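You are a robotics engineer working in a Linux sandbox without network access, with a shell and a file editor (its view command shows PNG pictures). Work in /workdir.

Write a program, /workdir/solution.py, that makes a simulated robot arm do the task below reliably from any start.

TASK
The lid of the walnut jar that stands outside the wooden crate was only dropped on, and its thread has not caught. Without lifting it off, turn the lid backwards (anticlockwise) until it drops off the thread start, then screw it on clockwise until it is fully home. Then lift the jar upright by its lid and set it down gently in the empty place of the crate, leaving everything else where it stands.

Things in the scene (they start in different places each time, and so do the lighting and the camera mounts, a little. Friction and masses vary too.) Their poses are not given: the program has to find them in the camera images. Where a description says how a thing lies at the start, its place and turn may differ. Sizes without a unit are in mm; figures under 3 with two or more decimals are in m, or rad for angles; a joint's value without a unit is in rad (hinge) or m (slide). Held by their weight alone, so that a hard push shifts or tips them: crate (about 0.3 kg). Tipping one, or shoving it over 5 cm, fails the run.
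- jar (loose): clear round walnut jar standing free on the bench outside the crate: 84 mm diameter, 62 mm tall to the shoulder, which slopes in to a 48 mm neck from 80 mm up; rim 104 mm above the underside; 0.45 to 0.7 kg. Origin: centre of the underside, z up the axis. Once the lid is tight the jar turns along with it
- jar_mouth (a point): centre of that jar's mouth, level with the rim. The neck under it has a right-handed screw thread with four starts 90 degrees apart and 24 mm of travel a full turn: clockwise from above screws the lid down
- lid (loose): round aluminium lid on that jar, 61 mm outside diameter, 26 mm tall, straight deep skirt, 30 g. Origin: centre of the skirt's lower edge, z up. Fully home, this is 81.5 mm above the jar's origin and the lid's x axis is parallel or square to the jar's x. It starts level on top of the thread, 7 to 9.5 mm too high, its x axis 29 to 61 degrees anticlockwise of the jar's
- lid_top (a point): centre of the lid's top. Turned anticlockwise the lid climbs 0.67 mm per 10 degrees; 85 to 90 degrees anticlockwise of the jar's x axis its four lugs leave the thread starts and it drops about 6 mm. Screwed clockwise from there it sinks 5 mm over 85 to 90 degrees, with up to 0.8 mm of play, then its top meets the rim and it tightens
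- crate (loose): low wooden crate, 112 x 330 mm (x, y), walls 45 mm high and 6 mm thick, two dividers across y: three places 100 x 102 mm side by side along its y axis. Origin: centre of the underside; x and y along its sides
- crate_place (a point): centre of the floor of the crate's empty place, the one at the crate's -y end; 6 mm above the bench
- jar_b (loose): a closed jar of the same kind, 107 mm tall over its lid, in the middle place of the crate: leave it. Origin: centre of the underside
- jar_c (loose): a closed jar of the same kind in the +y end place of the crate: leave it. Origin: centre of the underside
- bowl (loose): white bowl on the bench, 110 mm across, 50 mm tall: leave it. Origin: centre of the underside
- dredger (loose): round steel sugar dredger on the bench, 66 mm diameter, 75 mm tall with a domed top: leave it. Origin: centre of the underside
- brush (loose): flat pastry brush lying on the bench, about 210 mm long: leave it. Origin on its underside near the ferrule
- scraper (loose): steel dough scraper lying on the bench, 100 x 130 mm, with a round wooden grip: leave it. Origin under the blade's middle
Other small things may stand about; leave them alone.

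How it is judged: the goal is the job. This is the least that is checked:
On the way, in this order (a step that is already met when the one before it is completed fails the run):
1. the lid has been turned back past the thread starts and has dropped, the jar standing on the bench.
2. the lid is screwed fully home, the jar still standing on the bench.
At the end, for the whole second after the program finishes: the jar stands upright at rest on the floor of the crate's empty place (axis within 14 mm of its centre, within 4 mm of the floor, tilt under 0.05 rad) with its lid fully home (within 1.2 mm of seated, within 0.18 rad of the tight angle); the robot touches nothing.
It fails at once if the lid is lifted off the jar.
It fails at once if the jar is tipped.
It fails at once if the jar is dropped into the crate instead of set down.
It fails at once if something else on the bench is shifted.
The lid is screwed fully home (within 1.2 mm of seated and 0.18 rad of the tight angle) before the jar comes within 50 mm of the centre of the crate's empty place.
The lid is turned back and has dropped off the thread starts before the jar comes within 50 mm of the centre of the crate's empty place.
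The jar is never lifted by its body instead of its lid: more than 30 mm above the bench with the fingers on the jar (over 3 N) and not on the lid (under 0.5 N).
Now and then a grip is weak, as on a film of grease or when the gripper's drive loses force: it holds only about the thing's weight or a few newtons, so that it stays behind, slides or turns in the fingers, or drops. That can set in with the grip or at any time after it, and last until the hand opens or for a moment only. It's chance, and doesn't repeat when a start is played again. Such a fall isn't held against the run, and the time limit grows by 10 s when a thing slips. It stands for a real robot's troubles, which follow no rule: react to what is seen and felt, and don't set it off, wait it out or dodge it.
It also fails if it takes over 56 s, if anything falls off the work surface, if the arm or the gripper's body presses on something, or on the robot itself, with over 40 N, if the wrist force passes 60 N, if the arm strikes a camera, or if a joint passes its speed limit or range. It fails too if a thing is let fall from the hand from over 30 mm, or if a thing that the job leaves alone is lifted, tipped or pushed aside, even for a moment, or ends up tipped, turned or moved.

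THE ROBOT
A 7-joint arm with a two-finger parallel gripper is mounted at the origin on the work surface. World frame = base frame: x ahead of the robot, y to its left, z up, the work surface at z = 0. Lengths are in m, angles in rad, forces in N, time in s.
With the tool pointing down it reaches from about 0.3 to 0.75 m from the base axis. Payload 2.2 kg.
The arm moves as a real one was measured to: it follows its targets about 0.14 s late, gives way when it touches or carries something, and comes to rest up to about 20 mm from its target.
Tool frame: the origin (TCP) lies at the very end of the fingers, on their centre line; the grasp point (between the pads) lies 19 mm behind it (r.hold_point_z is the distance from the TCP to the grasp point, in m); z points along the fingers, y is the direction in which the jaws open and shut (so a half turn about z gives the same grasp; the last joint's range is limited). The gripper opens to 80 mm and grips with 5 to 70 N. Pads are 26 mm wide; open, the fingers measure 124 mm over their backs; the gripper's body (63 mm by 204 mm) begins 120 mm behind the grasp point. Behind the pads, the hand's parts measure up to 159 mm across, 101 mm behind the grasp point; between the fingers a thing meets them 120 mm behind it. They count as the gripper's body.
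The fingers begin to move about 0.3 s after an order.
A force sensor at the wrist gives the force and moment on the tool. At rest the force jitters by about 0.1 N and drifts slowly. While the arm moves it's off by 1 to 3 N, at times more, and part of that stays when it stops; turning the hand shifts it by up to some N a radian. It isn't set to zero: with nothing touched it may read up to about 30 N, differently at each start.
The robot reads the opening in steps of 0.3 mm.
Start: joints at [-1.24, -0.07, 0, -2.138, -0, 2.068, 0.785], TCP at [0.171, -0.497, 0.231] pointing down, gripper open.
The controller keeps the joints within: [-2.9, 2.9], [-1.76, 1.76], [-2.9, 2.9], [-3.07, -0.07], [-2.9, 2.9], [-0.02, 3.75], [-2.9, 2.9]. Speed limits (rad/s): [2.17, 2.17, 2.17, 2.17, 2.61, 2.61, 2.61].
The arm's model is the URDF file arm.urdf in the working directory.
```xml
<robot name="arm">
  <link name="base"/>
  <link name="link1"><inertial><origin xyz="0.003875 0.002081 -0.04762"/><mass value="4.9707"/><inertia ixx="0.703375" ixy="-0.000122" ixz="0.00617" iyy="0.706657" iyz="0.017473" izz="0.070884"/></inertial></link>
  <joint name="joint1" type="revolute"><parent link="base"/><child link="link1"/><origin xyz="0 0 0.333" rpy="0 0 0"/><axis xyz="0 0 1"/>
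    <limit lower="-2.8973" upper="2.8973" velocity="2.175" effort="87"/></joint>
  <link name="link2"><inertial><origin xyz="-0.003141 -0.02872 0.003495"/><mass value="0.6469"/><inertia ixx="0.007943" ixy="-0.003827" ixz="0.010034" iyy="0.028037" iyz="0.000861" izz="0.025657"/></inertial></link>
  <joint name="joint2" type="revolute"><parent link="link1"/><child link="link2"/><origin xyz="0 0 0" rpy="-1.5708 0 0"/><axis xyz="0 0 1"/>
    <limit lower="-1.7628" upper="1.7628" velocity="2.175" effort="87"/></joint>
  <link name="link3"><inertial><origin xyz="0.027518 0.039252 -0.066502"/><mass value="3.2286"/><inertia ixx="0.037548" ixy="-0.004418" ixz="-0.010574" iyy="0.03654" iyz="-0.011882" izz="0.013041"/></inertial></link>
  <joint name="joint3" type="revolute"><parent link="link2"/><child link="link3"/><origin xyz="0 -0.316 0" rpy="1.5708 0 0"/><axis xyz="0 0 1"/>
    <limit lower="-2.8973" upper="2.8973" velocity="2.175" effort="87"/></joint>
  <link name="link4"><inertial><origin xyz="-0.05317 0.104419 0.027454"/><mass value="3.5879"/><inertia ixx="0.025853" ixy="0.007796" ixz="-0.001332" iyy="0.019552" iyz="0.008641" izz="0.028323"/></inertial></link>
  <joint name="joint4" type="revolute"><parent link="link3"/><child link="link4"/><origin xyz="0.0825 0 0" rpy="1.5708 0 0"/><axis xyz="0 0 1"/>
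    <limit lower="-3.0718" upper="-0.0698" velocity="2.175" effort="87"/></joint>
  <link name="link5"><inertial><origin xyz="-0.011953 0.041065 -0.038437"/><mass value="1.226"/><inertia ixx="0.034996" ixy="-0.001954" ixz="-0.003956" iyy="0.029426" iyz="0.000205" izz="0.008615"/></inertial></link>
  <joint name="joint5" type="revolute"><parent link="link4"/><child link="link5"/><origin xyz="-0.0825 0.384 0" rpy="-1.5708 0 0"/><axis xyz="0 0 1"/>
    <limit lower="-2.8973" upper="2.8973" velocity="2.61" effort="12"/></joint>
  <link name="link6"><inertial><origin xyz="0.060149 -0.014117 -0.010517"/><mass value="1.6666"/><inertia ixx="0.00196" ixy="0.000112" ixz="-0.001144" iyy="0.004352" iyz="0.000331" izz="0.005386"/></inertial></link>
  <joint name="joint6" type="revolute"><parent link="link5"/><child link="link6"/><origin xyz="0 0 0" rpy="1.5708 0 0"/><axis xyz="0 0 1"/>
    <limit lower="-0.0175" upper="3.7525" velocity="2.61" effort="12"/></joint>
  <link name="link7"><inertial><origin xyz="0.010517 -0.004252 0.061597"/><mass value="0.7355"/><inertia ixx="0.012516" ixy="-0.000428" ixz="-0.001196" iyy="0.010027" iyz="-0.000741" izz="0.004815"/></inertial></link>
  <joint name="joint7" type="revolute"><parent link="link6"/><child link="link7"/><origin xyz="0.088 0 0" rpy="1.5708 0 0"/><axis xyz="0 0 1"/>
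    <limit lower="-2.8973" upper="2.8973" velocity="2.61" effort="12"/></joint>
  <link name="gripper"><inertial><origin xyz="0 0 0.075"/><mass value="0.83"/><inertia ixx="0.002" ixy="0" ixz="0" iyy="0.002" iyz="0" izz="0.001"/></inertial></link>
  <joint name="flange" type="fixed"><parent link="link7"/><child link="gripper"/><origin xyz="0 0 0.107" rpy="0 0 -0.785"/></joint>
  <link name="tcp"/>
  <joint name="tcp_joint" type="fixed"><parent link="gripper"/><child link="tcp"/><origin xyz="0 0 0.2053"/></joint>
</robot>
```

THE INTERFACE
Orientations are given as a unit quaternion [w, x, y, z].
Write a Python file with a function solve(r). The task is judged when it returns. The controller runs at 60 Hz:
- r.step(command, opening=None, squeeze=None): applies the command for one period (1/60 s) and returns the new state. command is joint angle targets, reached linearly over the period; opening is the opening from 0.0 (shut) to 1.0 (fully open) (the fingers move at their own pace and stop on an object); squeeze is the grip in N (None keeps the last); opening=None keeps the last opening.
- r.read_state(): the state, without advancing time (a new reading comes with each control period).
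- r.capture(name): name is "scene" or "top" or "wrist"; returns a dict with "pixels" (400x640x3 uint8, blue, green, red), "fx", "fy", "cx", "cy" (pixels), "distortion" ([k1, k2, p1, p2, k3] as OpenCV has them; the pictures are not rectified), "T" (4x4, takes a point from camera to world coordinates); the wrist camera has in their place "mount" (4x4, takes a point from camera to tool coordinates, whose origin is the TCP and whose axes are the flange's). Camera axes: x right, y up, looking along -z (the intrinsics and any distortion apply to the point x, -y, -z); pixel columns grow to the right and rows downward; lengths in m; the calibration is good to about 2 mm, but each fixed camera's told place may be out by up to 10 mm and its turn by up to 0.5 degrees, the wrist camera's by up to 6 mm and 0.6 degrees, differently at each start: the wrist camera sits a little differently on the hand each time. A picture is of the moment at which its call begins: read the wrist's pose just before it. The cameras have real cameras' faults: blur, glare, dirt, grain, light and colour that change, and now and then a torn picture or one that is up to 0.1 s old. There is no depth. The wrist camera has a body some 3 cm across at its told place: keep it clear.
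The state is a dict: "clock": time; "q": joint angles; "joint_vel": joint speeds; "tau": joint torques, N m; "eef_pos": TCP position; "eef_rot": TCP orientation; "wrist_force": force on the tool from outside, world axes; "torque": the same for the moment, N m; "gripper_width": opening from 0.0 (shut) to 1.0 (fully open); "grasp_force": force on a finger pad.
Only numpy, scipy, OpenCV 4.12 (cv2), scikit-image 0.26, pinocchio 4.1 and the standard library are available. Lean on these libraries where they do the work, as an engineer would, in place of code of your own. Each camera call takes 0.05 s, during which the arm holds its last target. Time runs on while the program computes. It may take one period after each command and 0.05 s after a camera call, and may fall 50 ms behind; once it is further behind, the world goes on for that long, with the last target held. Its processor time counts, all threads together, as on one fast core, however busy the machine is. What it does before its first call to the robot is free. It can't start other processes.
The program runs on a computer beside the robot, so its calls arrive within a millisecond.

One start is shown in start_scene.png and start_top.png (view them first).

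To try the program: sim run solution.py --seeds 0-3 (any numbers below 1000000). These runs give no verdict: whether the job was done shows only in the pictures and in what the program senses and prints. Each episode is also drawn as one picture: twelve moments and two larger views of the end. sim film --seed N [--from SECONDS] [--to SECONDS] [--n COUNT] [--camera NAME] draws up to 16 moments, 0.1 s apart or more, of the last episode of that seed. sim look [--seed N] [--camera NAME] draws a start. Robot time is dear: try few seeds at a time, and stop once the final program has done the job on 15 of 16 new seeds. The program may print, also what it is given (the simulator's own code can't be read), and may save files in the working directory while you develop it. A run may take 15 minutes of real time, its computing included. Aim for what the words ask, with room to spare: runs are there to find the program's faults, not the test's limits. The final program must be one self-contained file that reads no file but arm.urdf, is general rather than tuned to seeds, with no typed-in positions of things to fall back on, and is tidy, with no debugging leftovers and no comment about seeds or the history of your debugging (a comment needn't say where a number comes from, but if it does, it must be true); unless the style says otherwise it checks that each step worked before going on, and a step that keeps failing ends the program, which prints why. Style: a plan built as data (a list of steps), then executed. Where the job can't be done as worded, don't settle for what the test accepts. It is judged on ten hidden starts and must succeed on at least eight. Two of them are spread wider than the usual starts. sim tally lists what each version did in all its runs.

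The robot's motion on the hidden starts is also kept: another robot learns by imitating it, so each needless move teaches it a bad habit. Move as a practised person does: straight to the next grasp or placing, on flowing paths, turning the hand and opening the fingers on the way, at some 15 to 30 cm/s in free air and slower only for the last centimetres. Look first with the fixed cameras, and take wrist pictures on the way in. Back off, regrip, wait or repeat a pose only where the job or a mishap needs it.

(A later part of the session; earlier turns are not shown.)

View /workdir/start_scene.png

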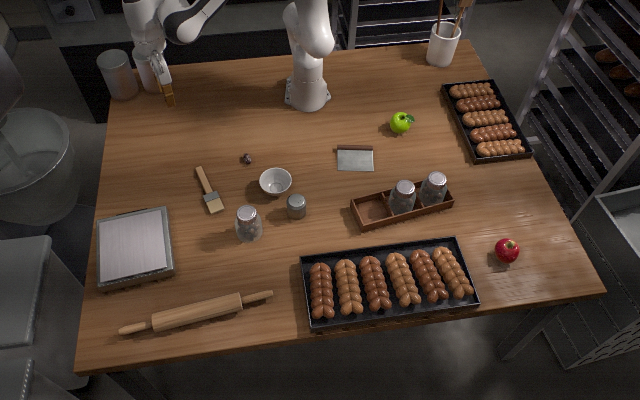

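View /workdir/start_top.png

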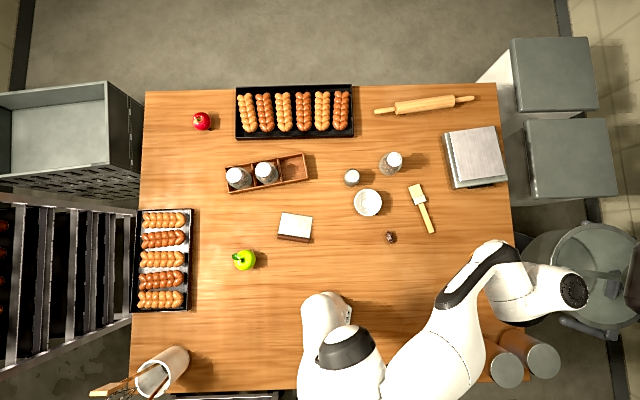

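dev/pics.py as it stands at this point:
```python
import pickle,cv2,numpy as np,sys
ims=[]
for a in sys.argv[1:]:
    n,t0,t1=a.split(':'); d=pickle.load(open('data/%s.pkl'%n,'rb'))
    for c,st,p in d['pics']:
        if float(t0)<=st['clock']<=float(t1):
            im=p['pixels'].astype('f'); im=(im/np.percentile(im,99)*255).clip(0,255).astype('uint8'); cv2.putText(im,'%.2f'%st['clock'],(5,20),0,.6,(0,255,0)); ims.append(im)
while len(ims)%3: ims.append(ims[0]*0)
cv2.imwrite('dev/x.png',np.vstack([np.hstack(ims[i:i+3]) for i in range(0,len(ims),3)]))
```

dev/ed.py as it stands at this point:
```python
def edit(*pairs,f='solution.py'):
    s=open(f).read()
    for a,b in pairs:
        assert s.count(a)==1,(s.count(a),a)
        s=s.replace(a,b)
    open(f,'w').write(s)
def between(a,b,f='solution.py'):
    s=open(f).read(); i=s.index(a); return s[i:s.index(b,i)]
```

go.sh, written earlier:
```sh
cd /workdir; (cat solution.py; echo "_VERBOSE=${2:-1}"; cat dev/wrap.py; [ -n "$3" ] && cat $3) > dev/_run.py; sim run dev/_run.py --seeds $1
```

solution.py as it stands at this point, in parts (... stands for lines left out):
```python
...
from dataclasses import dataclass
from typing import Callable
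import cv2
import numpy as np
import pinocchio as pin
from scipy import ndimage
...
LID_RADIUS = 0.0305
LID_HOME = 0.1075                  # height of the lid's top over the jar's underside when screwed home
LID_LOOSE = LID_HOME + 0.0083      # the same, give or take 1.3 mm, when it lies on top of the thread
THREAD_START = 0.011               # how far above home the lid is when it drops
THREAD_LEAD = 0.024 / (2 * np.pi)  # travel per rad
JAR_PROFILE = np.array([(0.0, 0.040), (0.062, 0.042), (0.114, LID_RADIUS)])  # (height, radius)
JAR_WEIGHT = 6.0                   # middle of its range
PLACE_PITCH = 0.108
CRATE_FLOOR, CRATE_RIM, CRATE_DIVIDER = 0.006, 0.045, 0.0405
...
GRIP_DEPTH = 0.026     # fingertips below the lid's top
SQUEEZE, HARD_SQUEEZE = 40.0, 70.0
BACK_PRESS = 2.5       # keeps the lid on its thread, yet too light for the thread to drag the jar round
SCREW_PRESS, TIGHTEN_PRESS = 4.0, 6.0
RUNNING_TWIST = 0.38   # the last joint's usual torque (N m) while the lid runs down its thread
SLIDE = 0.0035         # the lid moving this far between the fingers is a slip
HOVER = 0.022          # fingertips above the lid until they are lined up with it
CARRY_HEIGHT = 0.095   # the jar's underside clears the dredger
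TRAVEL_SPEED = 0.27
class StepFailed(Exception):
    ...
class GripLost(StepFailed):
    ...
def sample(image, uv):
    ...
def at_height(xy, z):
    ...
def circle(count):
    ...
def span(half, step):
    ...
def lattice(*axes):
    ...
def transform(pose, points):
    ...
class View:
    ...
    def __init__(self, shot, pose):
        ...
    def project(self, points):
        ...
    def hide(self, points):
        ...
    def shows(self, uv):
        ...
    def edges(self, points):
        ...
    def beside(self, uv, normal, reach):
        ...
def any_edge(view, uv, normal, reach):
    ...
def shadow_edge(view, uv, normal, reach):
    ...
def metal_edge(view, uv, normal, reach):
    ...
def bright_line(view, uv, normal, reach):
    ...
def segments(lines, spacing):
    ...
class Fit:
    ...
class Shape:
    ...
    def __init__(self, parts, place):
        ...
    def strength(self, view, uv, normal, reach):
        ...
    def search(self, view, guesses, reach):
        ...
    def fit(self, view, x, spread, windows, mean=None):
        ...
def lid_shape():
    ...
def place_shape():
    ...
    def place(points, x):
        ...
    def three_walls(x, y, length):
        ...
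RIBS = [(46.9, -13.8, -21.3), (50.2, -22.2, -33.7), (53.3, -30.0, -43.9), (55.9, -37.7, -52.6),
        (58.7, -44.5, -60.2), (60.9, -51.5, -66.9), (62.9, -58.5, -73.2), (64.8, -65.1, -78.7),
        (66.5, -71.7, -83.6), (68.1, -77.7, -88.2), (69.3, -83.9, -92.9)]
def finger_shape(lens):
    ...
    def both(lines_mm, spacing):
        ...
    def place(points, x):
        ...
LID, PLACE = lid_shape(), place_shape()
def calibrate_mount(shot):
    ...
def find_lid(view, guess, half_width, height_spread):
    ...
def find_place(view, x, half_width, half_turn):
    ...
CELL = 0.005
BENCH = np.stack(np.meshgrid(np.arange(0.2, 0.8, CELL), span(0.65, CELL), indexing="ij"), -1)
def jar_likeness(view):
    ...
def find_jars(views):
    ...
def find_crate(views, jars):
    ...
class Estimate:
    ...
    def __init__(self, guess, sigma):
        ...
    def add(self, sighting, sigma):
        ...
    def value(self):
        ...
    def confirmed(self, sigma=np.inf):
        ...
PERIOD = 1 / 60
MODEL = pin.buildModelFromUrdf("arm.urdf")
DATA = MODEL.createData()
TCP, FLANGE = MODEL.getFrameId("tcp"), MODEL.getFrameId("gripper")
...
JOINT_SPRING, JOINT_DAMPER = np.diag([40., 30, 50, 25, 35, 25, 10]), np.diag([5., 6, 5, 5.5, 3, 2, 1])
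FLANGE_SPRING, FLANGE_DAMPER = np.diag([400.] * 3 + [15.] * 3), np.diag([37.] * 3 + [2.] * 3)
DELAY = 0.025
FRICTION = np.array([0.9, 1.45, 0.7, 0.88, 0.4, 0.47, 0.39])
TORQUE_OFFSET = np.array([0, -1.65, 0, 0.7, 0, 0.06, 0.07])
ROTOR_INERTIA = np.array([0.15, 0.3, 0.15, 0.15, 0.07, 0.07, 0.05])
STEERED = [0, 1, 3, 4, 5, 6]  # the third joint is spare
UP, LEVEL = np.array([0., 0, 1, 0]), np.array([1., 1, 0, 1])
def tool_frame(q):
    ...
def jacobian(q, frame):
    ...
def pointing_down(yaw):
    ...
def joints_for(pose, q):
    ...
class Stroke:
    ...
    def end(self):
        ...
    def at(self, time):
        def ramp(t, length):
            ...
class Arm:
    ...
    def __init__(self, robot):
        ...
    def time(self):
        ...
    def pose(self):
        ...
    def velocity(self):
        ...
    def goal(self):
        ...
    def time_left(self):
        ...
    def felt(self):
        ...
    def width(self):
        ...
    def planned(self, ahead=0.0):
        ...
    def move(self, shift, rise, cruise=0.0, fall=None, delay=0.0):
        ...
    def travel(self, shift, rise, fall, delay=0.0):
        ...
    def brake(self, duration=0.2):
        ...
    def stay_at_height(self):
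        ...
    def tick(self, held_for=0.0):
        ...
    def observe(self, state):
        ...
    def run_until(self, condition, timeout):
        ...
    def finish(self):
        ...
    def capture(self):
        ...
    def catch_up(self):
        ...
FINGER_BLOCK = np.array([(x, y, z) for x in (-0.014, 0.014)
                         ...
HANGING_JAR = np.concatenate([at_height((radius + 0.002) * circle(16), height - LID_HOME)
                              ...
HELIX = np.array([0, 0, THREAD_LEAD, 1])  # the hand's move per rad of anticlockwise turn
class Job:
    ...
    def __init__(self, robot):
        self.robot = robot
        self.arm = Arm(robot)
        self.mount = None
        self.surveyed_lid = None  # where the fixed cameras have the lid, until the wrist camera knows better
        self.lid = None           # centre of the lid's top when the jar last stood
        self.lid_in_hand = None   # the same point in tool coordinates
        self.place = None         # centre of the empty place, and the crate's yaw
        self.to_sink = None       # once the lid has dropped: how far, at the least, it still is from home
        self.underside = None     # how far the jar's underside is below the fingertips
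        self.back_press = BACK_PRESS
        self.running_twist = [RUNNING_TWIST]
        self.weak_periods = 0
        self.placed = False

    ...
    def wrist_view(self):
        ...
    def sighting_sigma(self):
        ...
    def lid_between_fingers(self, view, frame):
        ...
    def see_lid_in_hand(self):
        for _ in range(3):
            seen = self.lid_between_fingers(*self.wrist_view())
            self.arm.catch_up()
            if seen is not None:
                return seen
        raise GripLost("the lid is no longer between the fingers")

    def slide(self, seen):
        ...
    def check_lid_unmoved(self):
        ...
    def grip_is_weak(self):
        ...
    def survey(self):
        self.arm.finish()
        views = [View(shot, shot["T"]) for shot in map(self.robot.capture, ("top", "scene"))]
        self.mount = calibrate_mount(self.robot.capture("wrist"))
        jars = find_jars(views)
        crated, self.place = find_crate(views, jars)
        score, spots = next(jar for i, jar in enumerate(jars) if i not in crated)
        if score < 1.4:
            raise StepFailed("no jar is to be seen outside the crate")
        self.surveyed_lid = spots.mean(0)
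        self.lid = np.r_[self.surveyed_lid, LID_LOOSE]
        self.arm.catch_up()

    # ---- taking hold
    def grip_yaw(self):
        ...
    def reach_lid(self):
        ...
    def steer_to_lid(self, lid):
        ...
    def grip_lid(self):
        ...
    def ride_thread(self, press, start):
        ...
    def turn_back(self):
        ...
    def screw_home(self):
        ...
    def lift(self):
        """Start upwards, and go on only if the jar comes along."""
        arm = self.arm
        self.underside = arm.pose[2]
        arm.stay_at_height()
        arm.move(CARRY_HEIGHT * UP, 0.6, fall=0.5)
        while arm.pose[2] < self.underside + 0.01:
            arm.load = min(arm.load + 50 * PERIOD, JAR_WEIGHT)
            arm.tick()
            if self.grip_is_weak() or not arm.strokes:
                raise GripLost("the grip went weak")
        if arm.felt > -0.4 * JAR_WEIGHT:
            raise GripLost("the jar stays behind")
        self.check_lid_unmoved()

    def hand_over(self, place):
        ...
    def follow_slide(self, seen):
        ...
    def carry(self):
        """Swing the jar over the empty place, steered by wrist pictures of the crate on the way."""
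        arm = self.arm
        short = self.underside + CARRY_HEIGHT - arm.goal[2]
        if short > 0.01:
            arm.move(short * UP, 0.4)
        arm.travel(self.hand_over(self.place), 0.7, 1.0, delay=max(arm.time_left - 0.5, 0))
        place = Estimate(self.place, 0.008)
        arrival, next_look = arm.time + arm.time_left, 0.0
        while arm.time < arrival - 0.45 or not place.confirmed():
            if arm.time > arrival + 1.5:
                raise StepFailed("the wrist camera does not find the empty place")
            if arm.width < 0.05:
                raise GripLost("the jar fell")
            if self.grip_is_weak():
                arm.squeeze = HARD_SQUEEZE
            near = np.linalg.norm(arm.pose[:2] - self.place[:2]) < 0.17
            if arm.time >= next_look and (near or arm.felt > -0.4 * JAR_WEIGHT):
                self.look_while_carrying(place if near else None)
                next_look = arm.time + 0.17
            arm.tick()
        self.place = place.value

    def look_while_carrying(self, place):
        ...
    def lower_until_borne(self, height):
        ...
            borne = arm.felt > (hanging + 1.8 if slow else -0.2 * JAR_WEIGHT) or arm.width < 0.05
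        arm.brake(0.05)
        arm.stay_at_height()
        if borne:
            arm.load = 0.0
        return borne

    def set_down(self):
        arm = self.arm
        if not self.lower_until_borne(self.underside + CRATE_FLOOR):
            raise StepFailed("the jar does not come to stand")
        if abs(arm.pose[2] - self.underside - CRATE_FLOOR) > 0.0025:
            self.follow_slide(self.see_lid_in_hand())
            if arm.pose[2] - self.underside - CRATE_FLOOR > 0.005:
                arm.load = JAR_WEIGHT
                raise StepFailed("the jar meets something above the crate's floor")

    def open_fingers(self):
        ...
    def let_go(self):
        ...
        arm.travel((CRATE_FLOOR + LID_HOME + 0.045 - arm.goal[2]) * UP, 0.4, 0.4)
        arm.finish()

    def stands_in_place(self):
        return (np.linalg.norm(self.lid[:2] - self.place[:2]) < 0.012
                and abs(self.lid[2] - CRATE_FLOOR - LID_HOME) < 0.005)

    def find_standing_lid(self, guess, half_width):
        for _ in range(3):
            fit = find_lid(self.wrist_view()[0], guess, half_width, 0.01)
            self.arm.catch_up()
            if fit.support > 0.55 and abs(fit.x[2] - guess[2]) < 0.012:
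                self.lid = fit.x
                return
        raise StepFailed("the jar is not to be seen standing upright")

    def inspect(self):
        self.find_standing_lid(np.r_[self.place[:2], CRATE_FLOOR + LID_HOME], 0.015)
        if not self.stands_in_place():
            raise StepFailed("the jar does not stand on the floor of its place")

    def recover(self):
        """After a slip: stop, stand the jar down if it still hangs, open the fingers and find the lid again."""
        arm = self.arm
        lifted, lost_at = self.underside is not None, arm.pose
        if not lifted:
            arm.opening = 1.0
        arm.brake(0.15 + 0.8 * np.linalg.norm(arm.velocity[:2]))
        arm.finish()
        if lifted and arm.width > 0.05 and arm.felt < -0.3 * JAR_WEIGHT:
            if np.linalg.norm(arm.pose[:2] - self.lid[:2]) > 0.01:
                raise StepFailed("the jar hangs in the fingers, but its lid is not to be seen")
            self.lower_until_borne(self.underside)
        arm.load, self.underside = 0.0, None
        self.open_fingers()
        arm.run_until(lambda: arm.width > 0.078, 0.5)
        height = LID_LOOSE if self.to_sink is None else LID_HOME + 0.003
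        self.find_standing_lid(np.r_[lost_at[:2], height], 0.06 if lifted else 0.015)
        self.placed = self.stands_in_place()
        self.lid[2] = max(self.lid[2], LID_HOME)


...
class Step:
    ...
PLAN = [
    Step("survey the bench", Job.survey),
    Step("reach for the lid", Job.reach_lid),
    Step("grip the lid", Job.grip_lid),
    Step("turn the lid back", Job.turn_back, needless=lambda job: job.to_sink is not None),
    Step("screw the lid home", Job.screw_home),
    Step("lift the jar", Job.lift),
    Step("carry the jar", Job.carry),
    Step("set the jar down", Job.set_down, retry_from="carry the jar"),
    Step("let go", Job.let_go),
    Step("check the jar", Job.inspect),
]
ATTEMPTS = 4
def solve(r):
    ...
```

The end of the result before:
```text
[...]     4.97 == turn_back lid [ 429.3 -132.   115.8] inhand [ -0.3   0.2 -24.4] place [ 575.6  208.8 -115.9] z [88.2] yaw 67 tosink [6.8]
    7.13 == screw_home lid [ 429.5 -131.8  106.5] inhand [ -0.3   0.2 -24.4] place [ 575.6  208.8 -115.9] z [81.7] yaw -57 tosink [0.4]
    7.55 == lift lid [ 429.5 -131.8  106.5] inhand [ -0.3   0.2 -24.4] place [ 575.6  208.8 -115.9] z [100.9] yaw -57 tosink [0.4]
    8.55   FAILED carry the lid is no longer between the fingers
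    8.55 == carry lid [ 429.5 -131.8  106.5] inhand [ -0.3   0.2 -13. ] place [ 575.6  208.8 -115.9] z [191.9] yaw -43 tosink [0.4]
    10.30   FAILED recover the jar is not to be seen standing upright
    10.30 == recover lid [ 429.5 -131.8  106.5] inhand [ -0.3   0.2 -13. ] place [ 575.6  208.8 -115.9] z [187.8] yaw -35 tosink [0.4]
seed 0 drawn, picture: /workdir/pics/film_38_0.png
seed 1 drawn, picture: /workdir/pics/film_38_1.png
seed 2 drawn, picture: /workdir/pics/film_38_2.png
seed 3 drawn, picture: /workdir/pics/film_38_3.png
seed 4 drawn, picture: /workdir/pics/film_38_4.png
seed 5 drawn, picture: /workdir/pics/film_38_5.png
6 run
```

```bash
cd /workdir; python3 dev/pics.py run_2813_12375:9.2:11.8 run_2816_12471:7.7:10.4; python3 - <<'E'
import pickle
for n,a in (('run_2813_12375',9),('run_2816_12471',7.6)):
    print('\n'.join(e[:110] for e in pickle.load(open('data/%s.pkl'%n,'rb'))['ev'] if float(e.split()[0])>a))
E
```

View /workdir/dev/x.png

```text
9.57    fit lid [470.   90.7 203. ] 0.57 v [ -1.4 274.7  47.9]
9.57    fit place [ 444.6  255.2 -242.5] 0.38 v [ -1.4 274.7  47.9]
9.62    slide [4.2] [ 2.4 -0.2 -0.3]
9.82    fit lid [462.2 161.4 192.4] 0.11 v [-36.7 255.7   0.1]
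9.82    fit place [ 442.2  247.1 -287.6] 0.69 v [-36.7 255.7   0.1]
9.88    fit lid [458.5 176.5 223.5] 0.12 v [-28.9 246.3  10.9]
9.95    fit lid [454.9 189.  227.2] 0.20 v [-17.8 217.9  13.1]
10.02    fit lid [452.1 202.5 227.1] 0.17 v [-19.5 189.4   8.8]
10.07   FAILED carry the lid is no longer between the fingers
10.07 == carry lid [ 494.9 -131.9  107.8] inhand [ -0.9  -0.3 -20.5] place [ 447.4  253.5 -302.2] z [185.] yaw
11.57    fit lid [471.5 225.  117.7] 0.31 v [ 0.2 -1.7 -0.7]
11.63    fit lid [471.7 225.3 119.5] 0.34 v [-0.1  1.   0.9]
11.70    fit lid [472.3 224.7 117.4] 0.36 v [-1.   0.6 -0.7]
11.75   FAILED recover the jar is not to be seen standing upright
11.75 == recover lid [ 494.9 -131.9  107.8] inhand [ -0.9  -0.3 -20.5] place [ 447.4  253.5 -302.2] z [180.8] 
8.05    fit lid [ 431.9 -128.   187.6] 0.61 v [53.  70.8 99.9]
8.10    slide [11.4] [0.9 0.8 9.5]
8.30    fit lid [448.2 -95.2 210.6] 0.27 v [ 76.6 200.2  47.2]
8.37    fit lid [457.1 -79.2 202.5] 0.21 v [ 99.6 230.1  52. ]
8.43    fit lid [461.8 -63.6 224.1] 0.15 v [109.5 238.3  31. ]
8.50    fit lid [468.2 -46.6 201.2] 0.06 v [105.2 240.    4.3]
8.55   FAILED carry the lid is no longer between the fingers
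8.55 == carry lid [ 429.5 -131.8  106.5] inhand [ -0.3   0.2 -13. ] place [ 575.6  208.8 -115.9] z [191.9] yaw
10.12    fit lid [416.6 -10.4 110.2] 0.22 v [ 1.  -0.3  0.3]
10.18    fit lid [416.7 -10.  109. ] 0.21 v [ 1.8 -1.2  1.2]
10.25    fit lid [418.7  -8.9 109.2] 0.23 v [-0.   0.9 -0.2]
10.30   FAILED recover the jar is not to be seen standing upright
10.30 == recover lid [ 429.5 -131.8  106.5] inhand [ -0.3   0.2 -13. ] place [ 575.6  208.8 -115.9] z [187.8]
```

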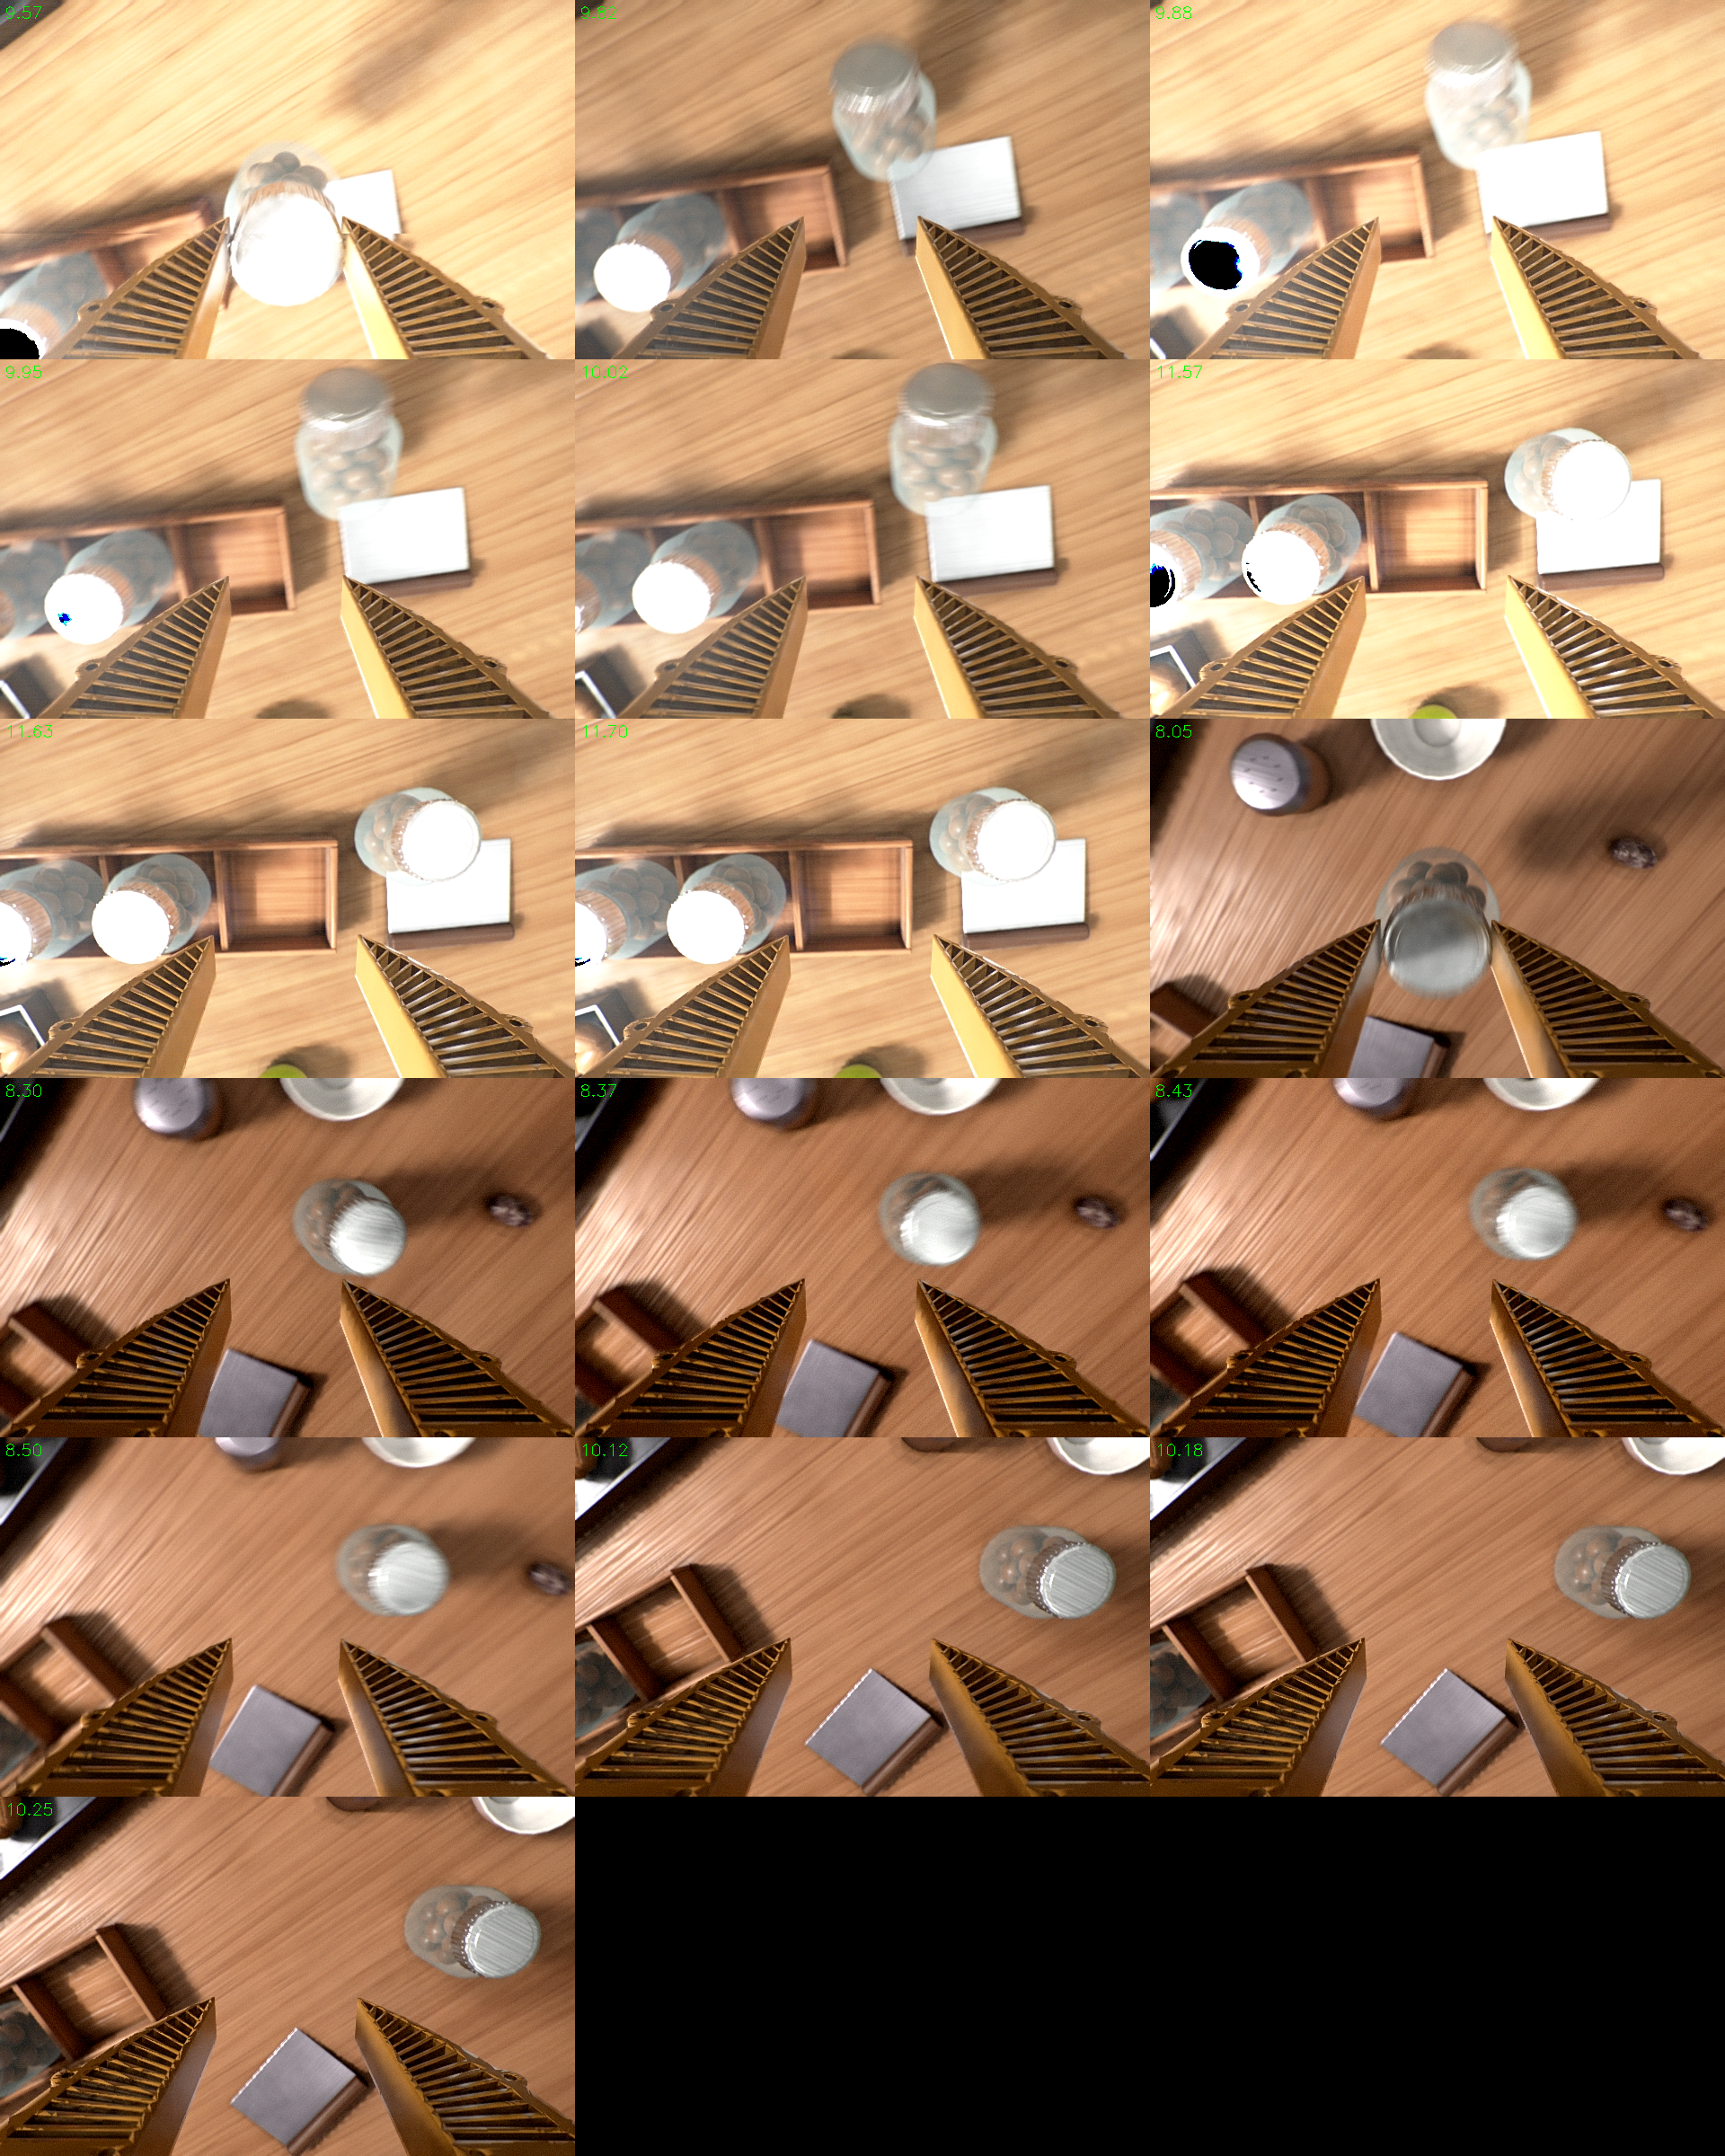

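```bash
cd /workdir; cat > dev/a11.py <<'E'
import pickle,sys,numpy as np,glob,cv2
sys.path.insert(0,'.'); sys.dont_write_bytecode=True
import solution as S
np.set_printoptions(precision=1,suppress=True)
d=pickle.load(open('data/run_2813_12375.pkl','rb'))
for c,st,p in d['pics']:
    if st['clock']>9.7:
        v=S.View(p,S.tool_frame(st['q'])@d['mount']); f=S.find_lid(v,np.array([.474,.352,.1135]),.03,.01); print(round(st['clock'],2),f.x*1e3,f.support)
E
python3 dev/a11.py
python3 -B - <<'E'
import sys; sys.path.insert(0,'dev')
from ed import *
edit(
("""        self.back_press = BACK_PRESS
""","""        self.held_at = None       # where the jar was last felt to hang from the hand
        self.back_press = BACK_PRESS
"""),
("""        self.underside = arm.pose[2]
""","""        self.underside, self.held_at = arm.pose[2], arm.pose[:2]
"""),
("""            if arm.width < 0.05:
                raise GripLost("the jar fell")
""","""            if arm.width < 0.05:
                raise GripLost("the jar fell")
            light = arm.felt > -0.4 * JAR_WEIGHT
            if not light:
                self.held_at = arm.pose[:2]
"""),
("(near or arm.felt > -0.4 * JAR_WEIGHT)","(near or light)"),
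("""        arm.catch_up()
        slide = self.follow_slide(self.see_lid_in_hand() if seen is None else seen)
""","""        arm.catch_up()
        if seen is None and arm.felt > -0.3 * JAR_WEIGHT:
            raise GripLost("the jar fell")
        slide = 0.0 if seen is None else self.follow_slide(seen)
"""),
("""    def set_down(self):
        arm = self.arm
""","""    def set_down(self):
        arm = self.arm
        self.held_at = self.place[:2]
"""),
(between("    def find_standing_lid","    def inspect"),'''    def find_standing_lid(self, guess, half_width):
        """Look until the lid is seen level and, if the jar has had to be searched for, no longer rocking."""
        deadline, last = self.arm.time + 2.5, None
        while self.arm.time < deadline:
            fit = find_lid(self.wrist_view()[0], guess, half_width, 0.01)
            self.arm.catch_up()
            if fit.support > 0.55 and abs(fit.x[2] - guess[2]) < 0.012:
                if np.linalg.norm(fit.x[:2] - (guess if last is None else last)[:2]) < 0.003:
                    self.lid = fit.x
                    return
                last = fit.x
            self.arm.run_until(lambda: False, 0.1)
        raise StepFailed("the jar is not to be seen standing upright")

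'''),
(between("        lifted, lost_at =","        self.placed = self.stands"),'''        lifted = self.underside is not None
        if not lifted or arm.width < 0.05:
            arm.opening = 1.0
        arm.brake(0.15 + 0.8 * np.linalg.norm(arm.velocity[:2]))
        arm.finish()
        if lifted and arm.width > 0.05 and arm.felt < -0.3 * JAR_WEIGHT:
            if np.linalg.norm(arm.pose[:2] - self.lid[:2]) > 0.01:
                raise StepFailed("the jar hangs in the fingers, but its lid is not to be seen")
            self.lower_until_borne(self.underside)
        arm.load, self.underside = 0.0, None
        self.open_fingers()
        arm.run_until(lambda: arm.width > 0.078, 0.5)
        height = LID_LOOSE if self.to_sink is None else LID_HOME + 0.003
        self.find_standing_lid(np.r_[self.held_at if lifted else arm.pose[:2], height], 0.075 if lifted else 0.015)
'''),
)
E
bash dev/go.sh 0,5 1 dev/inject.py | grep -v "slide \[" | cut -c1-150
```

```text
9.82 [481.4 340.8 125.5] 0.59375
9.88 [482.  340.5 126.6] 0.484375
9.95 [481.2 343.5 124.9] 0.578125
10.02 [481.4 343.  129.1] 0.625
11.57 [479.4 350.4 121.2] 0.9375
11.63 [479.1 351.3 119.8] 0.9375
11.7 [479.  351.4 119.6] 0.9375
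seed 0: ran (14.92 s, 0.23 s of it while the program computed)
  peaks (forces smoothed over 0.04 s; joint_speed as a share of its limit): {'wrist_N': 8.95, 'joint_speed': 0.47}
  printed:
    9.6 s, carry the jar: the jar fell
    Giving up: the jar is not to be seen standing upright.
    run_2813_12375
    0.00    fit fingers [-4.3  2.7 -2.6  6.8  2.4 -3.2] 0.81 v [-1.5 -2.1  0.8]
    0.31 == survey lid [ 490.1 -133.8  115.8] inhand None place [ 442.7  252.8 -302.2] z [230.5] yaw -71 tosink [0]
    0.31 CASE ('carry', 1.0, 0.5, False)
    2.06    fit lid [ 495.1 -128.3  115.4] 0.53 v [168.5 189.8 -37. ]
    2.33    fit lid [ 495.1 -132.6  120.6] 0.42 v [ 116.1  132.9 -108. ]
    2.59    fit lid [ 497.7 -129.7  114.8] 0.84 v [  51.6   57.8 -128.1]
    2.88    fit lid [ 495.2 -132.5  118.1] 0.83 v [  38.4   22.  -109.5]
    3.14    fit lid [ 494.5 -133.3  115.9] 0.81 v [ -9.3  -2.7 -97.8]
    3.24 == reach_lid lid [ 494.6 -133.1  115.8] inhand None place [ 447.3  253.5 -302.2] z [104.2] yaw 19 tosink [0]
    3.83    fit lid [ 494.1 -132.6  115.2] 0.80 v [ 0.1 -0.7  0.9]
    3.88 == grip_lid lid [ 494.6 -133.1  115.8] inhand [ -1.4  -0.3 -24.4] place [ 447.3  253.5 -302.2] z [90.7] yaw 19 tosink [0]
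    5.24    fit lid [ 494.5 -133.7  112.6] 0.80 v [-0.3  0.3  3.4]
    5.29 == turn_back lid [ 494.6 -133.1  115.8] inhand [ -1.4  -0.3 -24.4] place [ 447.3  253.5 -302.2] z [88.4] yaw 75 tosink [6.8]
    7.39    fit lid [ 494.4 -131.9  107.5] 0.91 v [-0.9  0.3 -1.2]
    7.44 == screw_home lid [ 494.4 -131.9  107.5] inhand [ -1.4  -0.3 -24.4] place [ 447.3  253.5 -302.2] z [82.] yaw -48 tosink [0.5]
    7.83    fit lid [ 494.3 -131.4  120.4] 0.83 v [  8.3  -2.5 122.9]
    7.88 == lift lid [ 494.4 -131.9  107.5] inhand [ -1.4  -0.3 -24.4] place [ 447.3  253.5 -302.2] z [101.9] yaw -48 tosink [0.5]
    9.29    fit lid [470.   90.2 194.9] 0.66 v [ -1.1 274.7  47.3]
    9.29    fit place [ 442.8  247.4 -297.3] 0.48 v [ -1.1 274.7  47.3]
    9.54    fit lid [459.5 161.  179.1] 0.10 v [-34.7 254.9  44. ]
    9.54    fit place [ 442.7  248.4 -294. ] 0.47 v [-34.7 254.9  44. ]
    9.59   FAILED carry the jar fell
    9.59 == carry lid [ 494.4 -131.9  107.5] inhand [ -1.4  -0.3 -10.8] place [ 447.3  253.5 -302.2] z [188.4] yaw -24 tosink [0.5]
    11.04    fit lid [536.4 114.5 105.7] 0.33 v [1.1 0.2 1.2]
    11.30    fit lid [536.4 114.5 105.5] 0.26 v [ 0.1 -0.2 -0.4]
    11.48    fit lid [536.5 115.2 107.3] 0.27 v [-0.8  1.2 -0.3]
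    11.67    fit lid [536.3 114.  104.5] 0.30 v [-1.6  0.4 -2. ]
    11.83    fit lid [536.5 114.9 106.5] 0.27 v [-0.6  0.9  0.8]
    12.02    fit lid [536.1 114.2 104.8] 0.28 v [-0.2  0.9 -0.7]
    12.20    fit lid [538.2 128.5 106.8] 0.29 v [ 0.2  0.4 -0.1]
    12.38    fit lid [535.9 113.8 103.6] 0.31 v [-0.2  0.7  0.1]
    12.55    fit lid [536.3 115.3 107.4] 0.27 v [ 0.2 -0.9 -0.2]
    12.73    fit lid [535.8 113.6 103.4] 0.28 v [-0.9  0.1 -0.5]
    12.92    fit lid [536.1 114.  104.1] 0.30 v [1.2 1.8 1.5]
    13.08    fit lid [536.6 115.4 107.7] 0.25 v [ 0.7 -0.1  0.6]
    13.27    fit lid [536.3 114.6 106. ] 0.24 v [-0.5  0.8 -0.7]
    13.45    fit lid [536.1 114.1 104.2] 0.24 v [ 0.5 -1.4 -0. ]
    13.62   FAILED recover the jar is not to be seen standing upright
    13.62 == recover lid [ 494.4 -131.9  107.5] inhand [ -1.4  -0.3 -10.8] place [ 447.3  253.5 -302.2] z [197.9] yaw -20 tosink [0.5]
seed 5: ran (20.04 s, 0.29 s of it while the program computed)
  peaks (forces smoothed over 0.04 s; joint_speed as a share of its limit): {'wrist_N': 7.07, 'joint_speed': 0.46}
  printed:
    8.6 s, carry the jar: the jar fell
    Done after 18.7 s: the jar stands in the crate, its lid screwed home.
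    run_2816_12471
    0.00    fit fingers [ 3.   1.8  1.8 -2.1  3.9  6.9] 0.79 v [-0.2  0.5  0.8]
    0.29 == survey lid [ 427.1 -136.4  115.8] inhand None place [ 573.4  204.4 -115.9] z [230.5] yaw -71 tosink [0]
    0.29 CASE ('carry', 0.1, 0.5, False)
    1.88    fit lid [ 430.2 -127.4  116.4] 0.44 v [148.2 206.9 -23.8]
    2.14    fit lid [ 433.8 -124.6  118.1] 0.47 v [ 107.8  149.1 -106.4]
    2.41    fit lid [ 431.7 -131.4  122.9] 0.56 v [  58.8  104.6 -129.7]
    2.67    fit lid [ 429.7 -131.8  117.4] 0.78 v [  6.6   7.9 -72.1]
    2.96    fit lid [ 429.2 -131.9  116.5] 0.80 v [ -2.3 -19.9 -54.1]
    3.24    fit lid [ 429.2 -132.2  115.6] 0.77 v [ -1.5  -0.8 -91.6]
    3.33 == reach_lid lid [ 429.3 -132.   115.8] inhand None place [ 575.6  208.8 -115.9] z [104.4] yaw 17 tosink [0]
    3.91    fit lid [ 429.6 -132.2  115.6] 0.62 v [-0.4  1.1 -0.6]
    3.96 == grip_lid lid [ 429.3 -132.   115.8] inhand [ -0.4   0.3 -24.7] place [ 575.6  208.8 -115.9] z [90.9] yaw 17 tosink [0]
    5.19    fit lid [ 428.9 -132.4  112.4] 0.79 v [ 1.7 -1.3  2.5]
    5.24 == turn_back lid [ 429.3 -132.   115.8] inhand [ -0.4   0.3 -24.7] place [ 575.6  208.8 -115.9] z [88.1] yaw 65 tosink [6.8]
    7.33    fit lid [ 429.5 -131.3  106.2] 0.89 v [-0.7 -1.8  0.5]
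    7.38 == screw_home lid [ 429.5 -131.3  106.2] inhand [ -0.4   0.3 -24.7] place [ 575.6  208.8 -115.9] z [81.7] yaw -57 tosink [0.5]
    7.74    fit lid [ 429.6 -131.4  119.1] 0.83 v [  5.6  -2.1 113.4]
    7.79 == lift lid [ 429.5 -131.3  106.2] inhand [ -0.4   0.3 -24.7] place [ 575.6  208.8 -115.9] z [100.9] yaw -57 tosink [0.5]
    8.29    fit lid [ 432.4 -125.4  195.5] 0.77 v [ 53.3  70.  100.5]
    8.54    fit lid [445.7 -91.5 201.7] 0.23 v [ 73.5 202.   -8.1]
    8.59   FAILED carry the jar fell
    8.59 == carry lid [ 429.5 -131.3  106.2] inhand [ -0.4   0.3 -24.7] place [ 575.6  208.8 -115.9] z [180.1] yaw -49 tosink [0.5]
    10.03    fit lid [ 422.9 -134.4  106.8] 0.86 v [ 1.6 -0.4  1.5]
    10.31    fit lid [ 422.9 -134.5  106.8] 0.83 v [-0.4 -0.9 -0.1]
    10.36 == recover lid [ 422.9 -134.5  107.5] inhand [ -0.4   0.3 -24.7] place [ 575.6  208.8 -115.9] z [176.4] yaw -43 tosink [0.5]
    10.38    fit lid [ 422.8 -134.5  106.5] 0.86 v [ 0.5 -0.5 -0.2]
    10.64    fit lid [ 422.8 -134.5  107. ] 0.78 v [-20.  -47.    1.1]
    10.91    fit lid [ 422.3 -135.7  108.5] 0.38 v [ -55.2 -110.4   -0.6]
    11.18    fit lid [ 423.3 -133.6  108.2] 0.70 v [ -53.5 -107.3  -20.2]
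    11.44    fit lid [ 422.6 -134.4  107.1] 0.67 v [-40.3 -74.6 -51.1]
    11.71    fit lid [ 422.7 -134.9  107.9] 0.89 v [ -16.4  -33.8 -110.8]
    11.97    fit lid [ 422.2 -135.2  106.6] 0.83 v [  -3.1   -0.5 -127.2]
    12.09 == reach_lid lid [ 422.7 -134.7  107.5] inhand [ -0.4   0.3 -24.7] place [ 575.6  208.8 -115.9] z [97.7] yaw -43 tosink [0.5]
    12.68    fit lid [ 422.7 -134.7  106.6] 0.89 v [-11.4  -9.6  -5.8]
    12.72 == grip_lid lid [ 422.7 -134.7  107.5] inhand [ -0.2   0.1 -24.1] place [ 575.6  208.8 -115.9] z [82.4] yaw -43 tosink [0.5]
    13.49    fit lid [ 423.4 -134.9  106.8] 0.85 v [ 1.8 -0.8  1.5]
    13.54 == screw_home lid [ 423.4 -134.9  106.8] inhand [ -0.2   0.1 -24.1] place [ 575.6  208.8 -115.9] z [82.3] yaw -74 tosink [0.5]
    13.91    fit lid [ 423.2 -134.8  119.6] 0.83 v [  1.9  -1.5 106.7]
    13.96 == lift lid [ 423.4 -134.9  106.8] inhand [ -0.2   0.1 -24.1] place [ 575.6  208.8 -115.9] z [101.4] yaw -74 tosink [0.5]
    15.34    fit lid [507.4  60.  196.1] 0.75 v [110.3 247.9  -0.1]
    15.34    fit place [ 567.8  206.9 -115.6] 0.39 v [110.3 247.9  -0.1]
    15.59    fit lid [534.9 120.3 197.7] 0.65 v [105.5 236.7   0.4]
    15.59    fit place [ 572.9  206.7 -125. ] 0.47 v [105.5 236.7   0.4]
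    15.84    fit lid [557.8 170.7 199.1] 0.80 v [ 74.1 164.2  -0.2]
    15.84    fit place [ 573.9  211.7 -119.1] 0.45 v [ 74.1 164.2  -0.2]
    16.01 == carry lid [ 423.4 -134.9  106.8] inhand [ -0.2   0.1 -24.1] place [ 575.6  208.8 -115.9] z [178.] yaw -10 tosink [0.5]
    17.34 == set_down lid [ 423.4 -134.9  106.8] inhand [ -0.2   0.1 -24.1] place [ 575.6  208.8 -115.9] z [88.8] yaw -7 tosink [0.5]
    18.62 == let_go lid [ 423.4 -134.9  106.8] inhand [ -0.2   0.1 -24.1] place [ 575.6  208.8 -115.9] z [158.1] yaw -7 tosink [0.5]
    18.64    fit lid [575.8 209.  115.3] 0.83 v [0.3 2.7 0.9]
    18.69 == inspect lid [575.8 209.  115.3] inhand [ -0.2   0.1 -24.1] place [ 575.6  208.8 -115.9] z [158.1] yaw -7 tosink [0.5]
seed 0 drawn, picture: /workdir/pics/film_40_0.png
seed 5 drawn, picture: /workdir/pics/film_40_5.png
2 run
```

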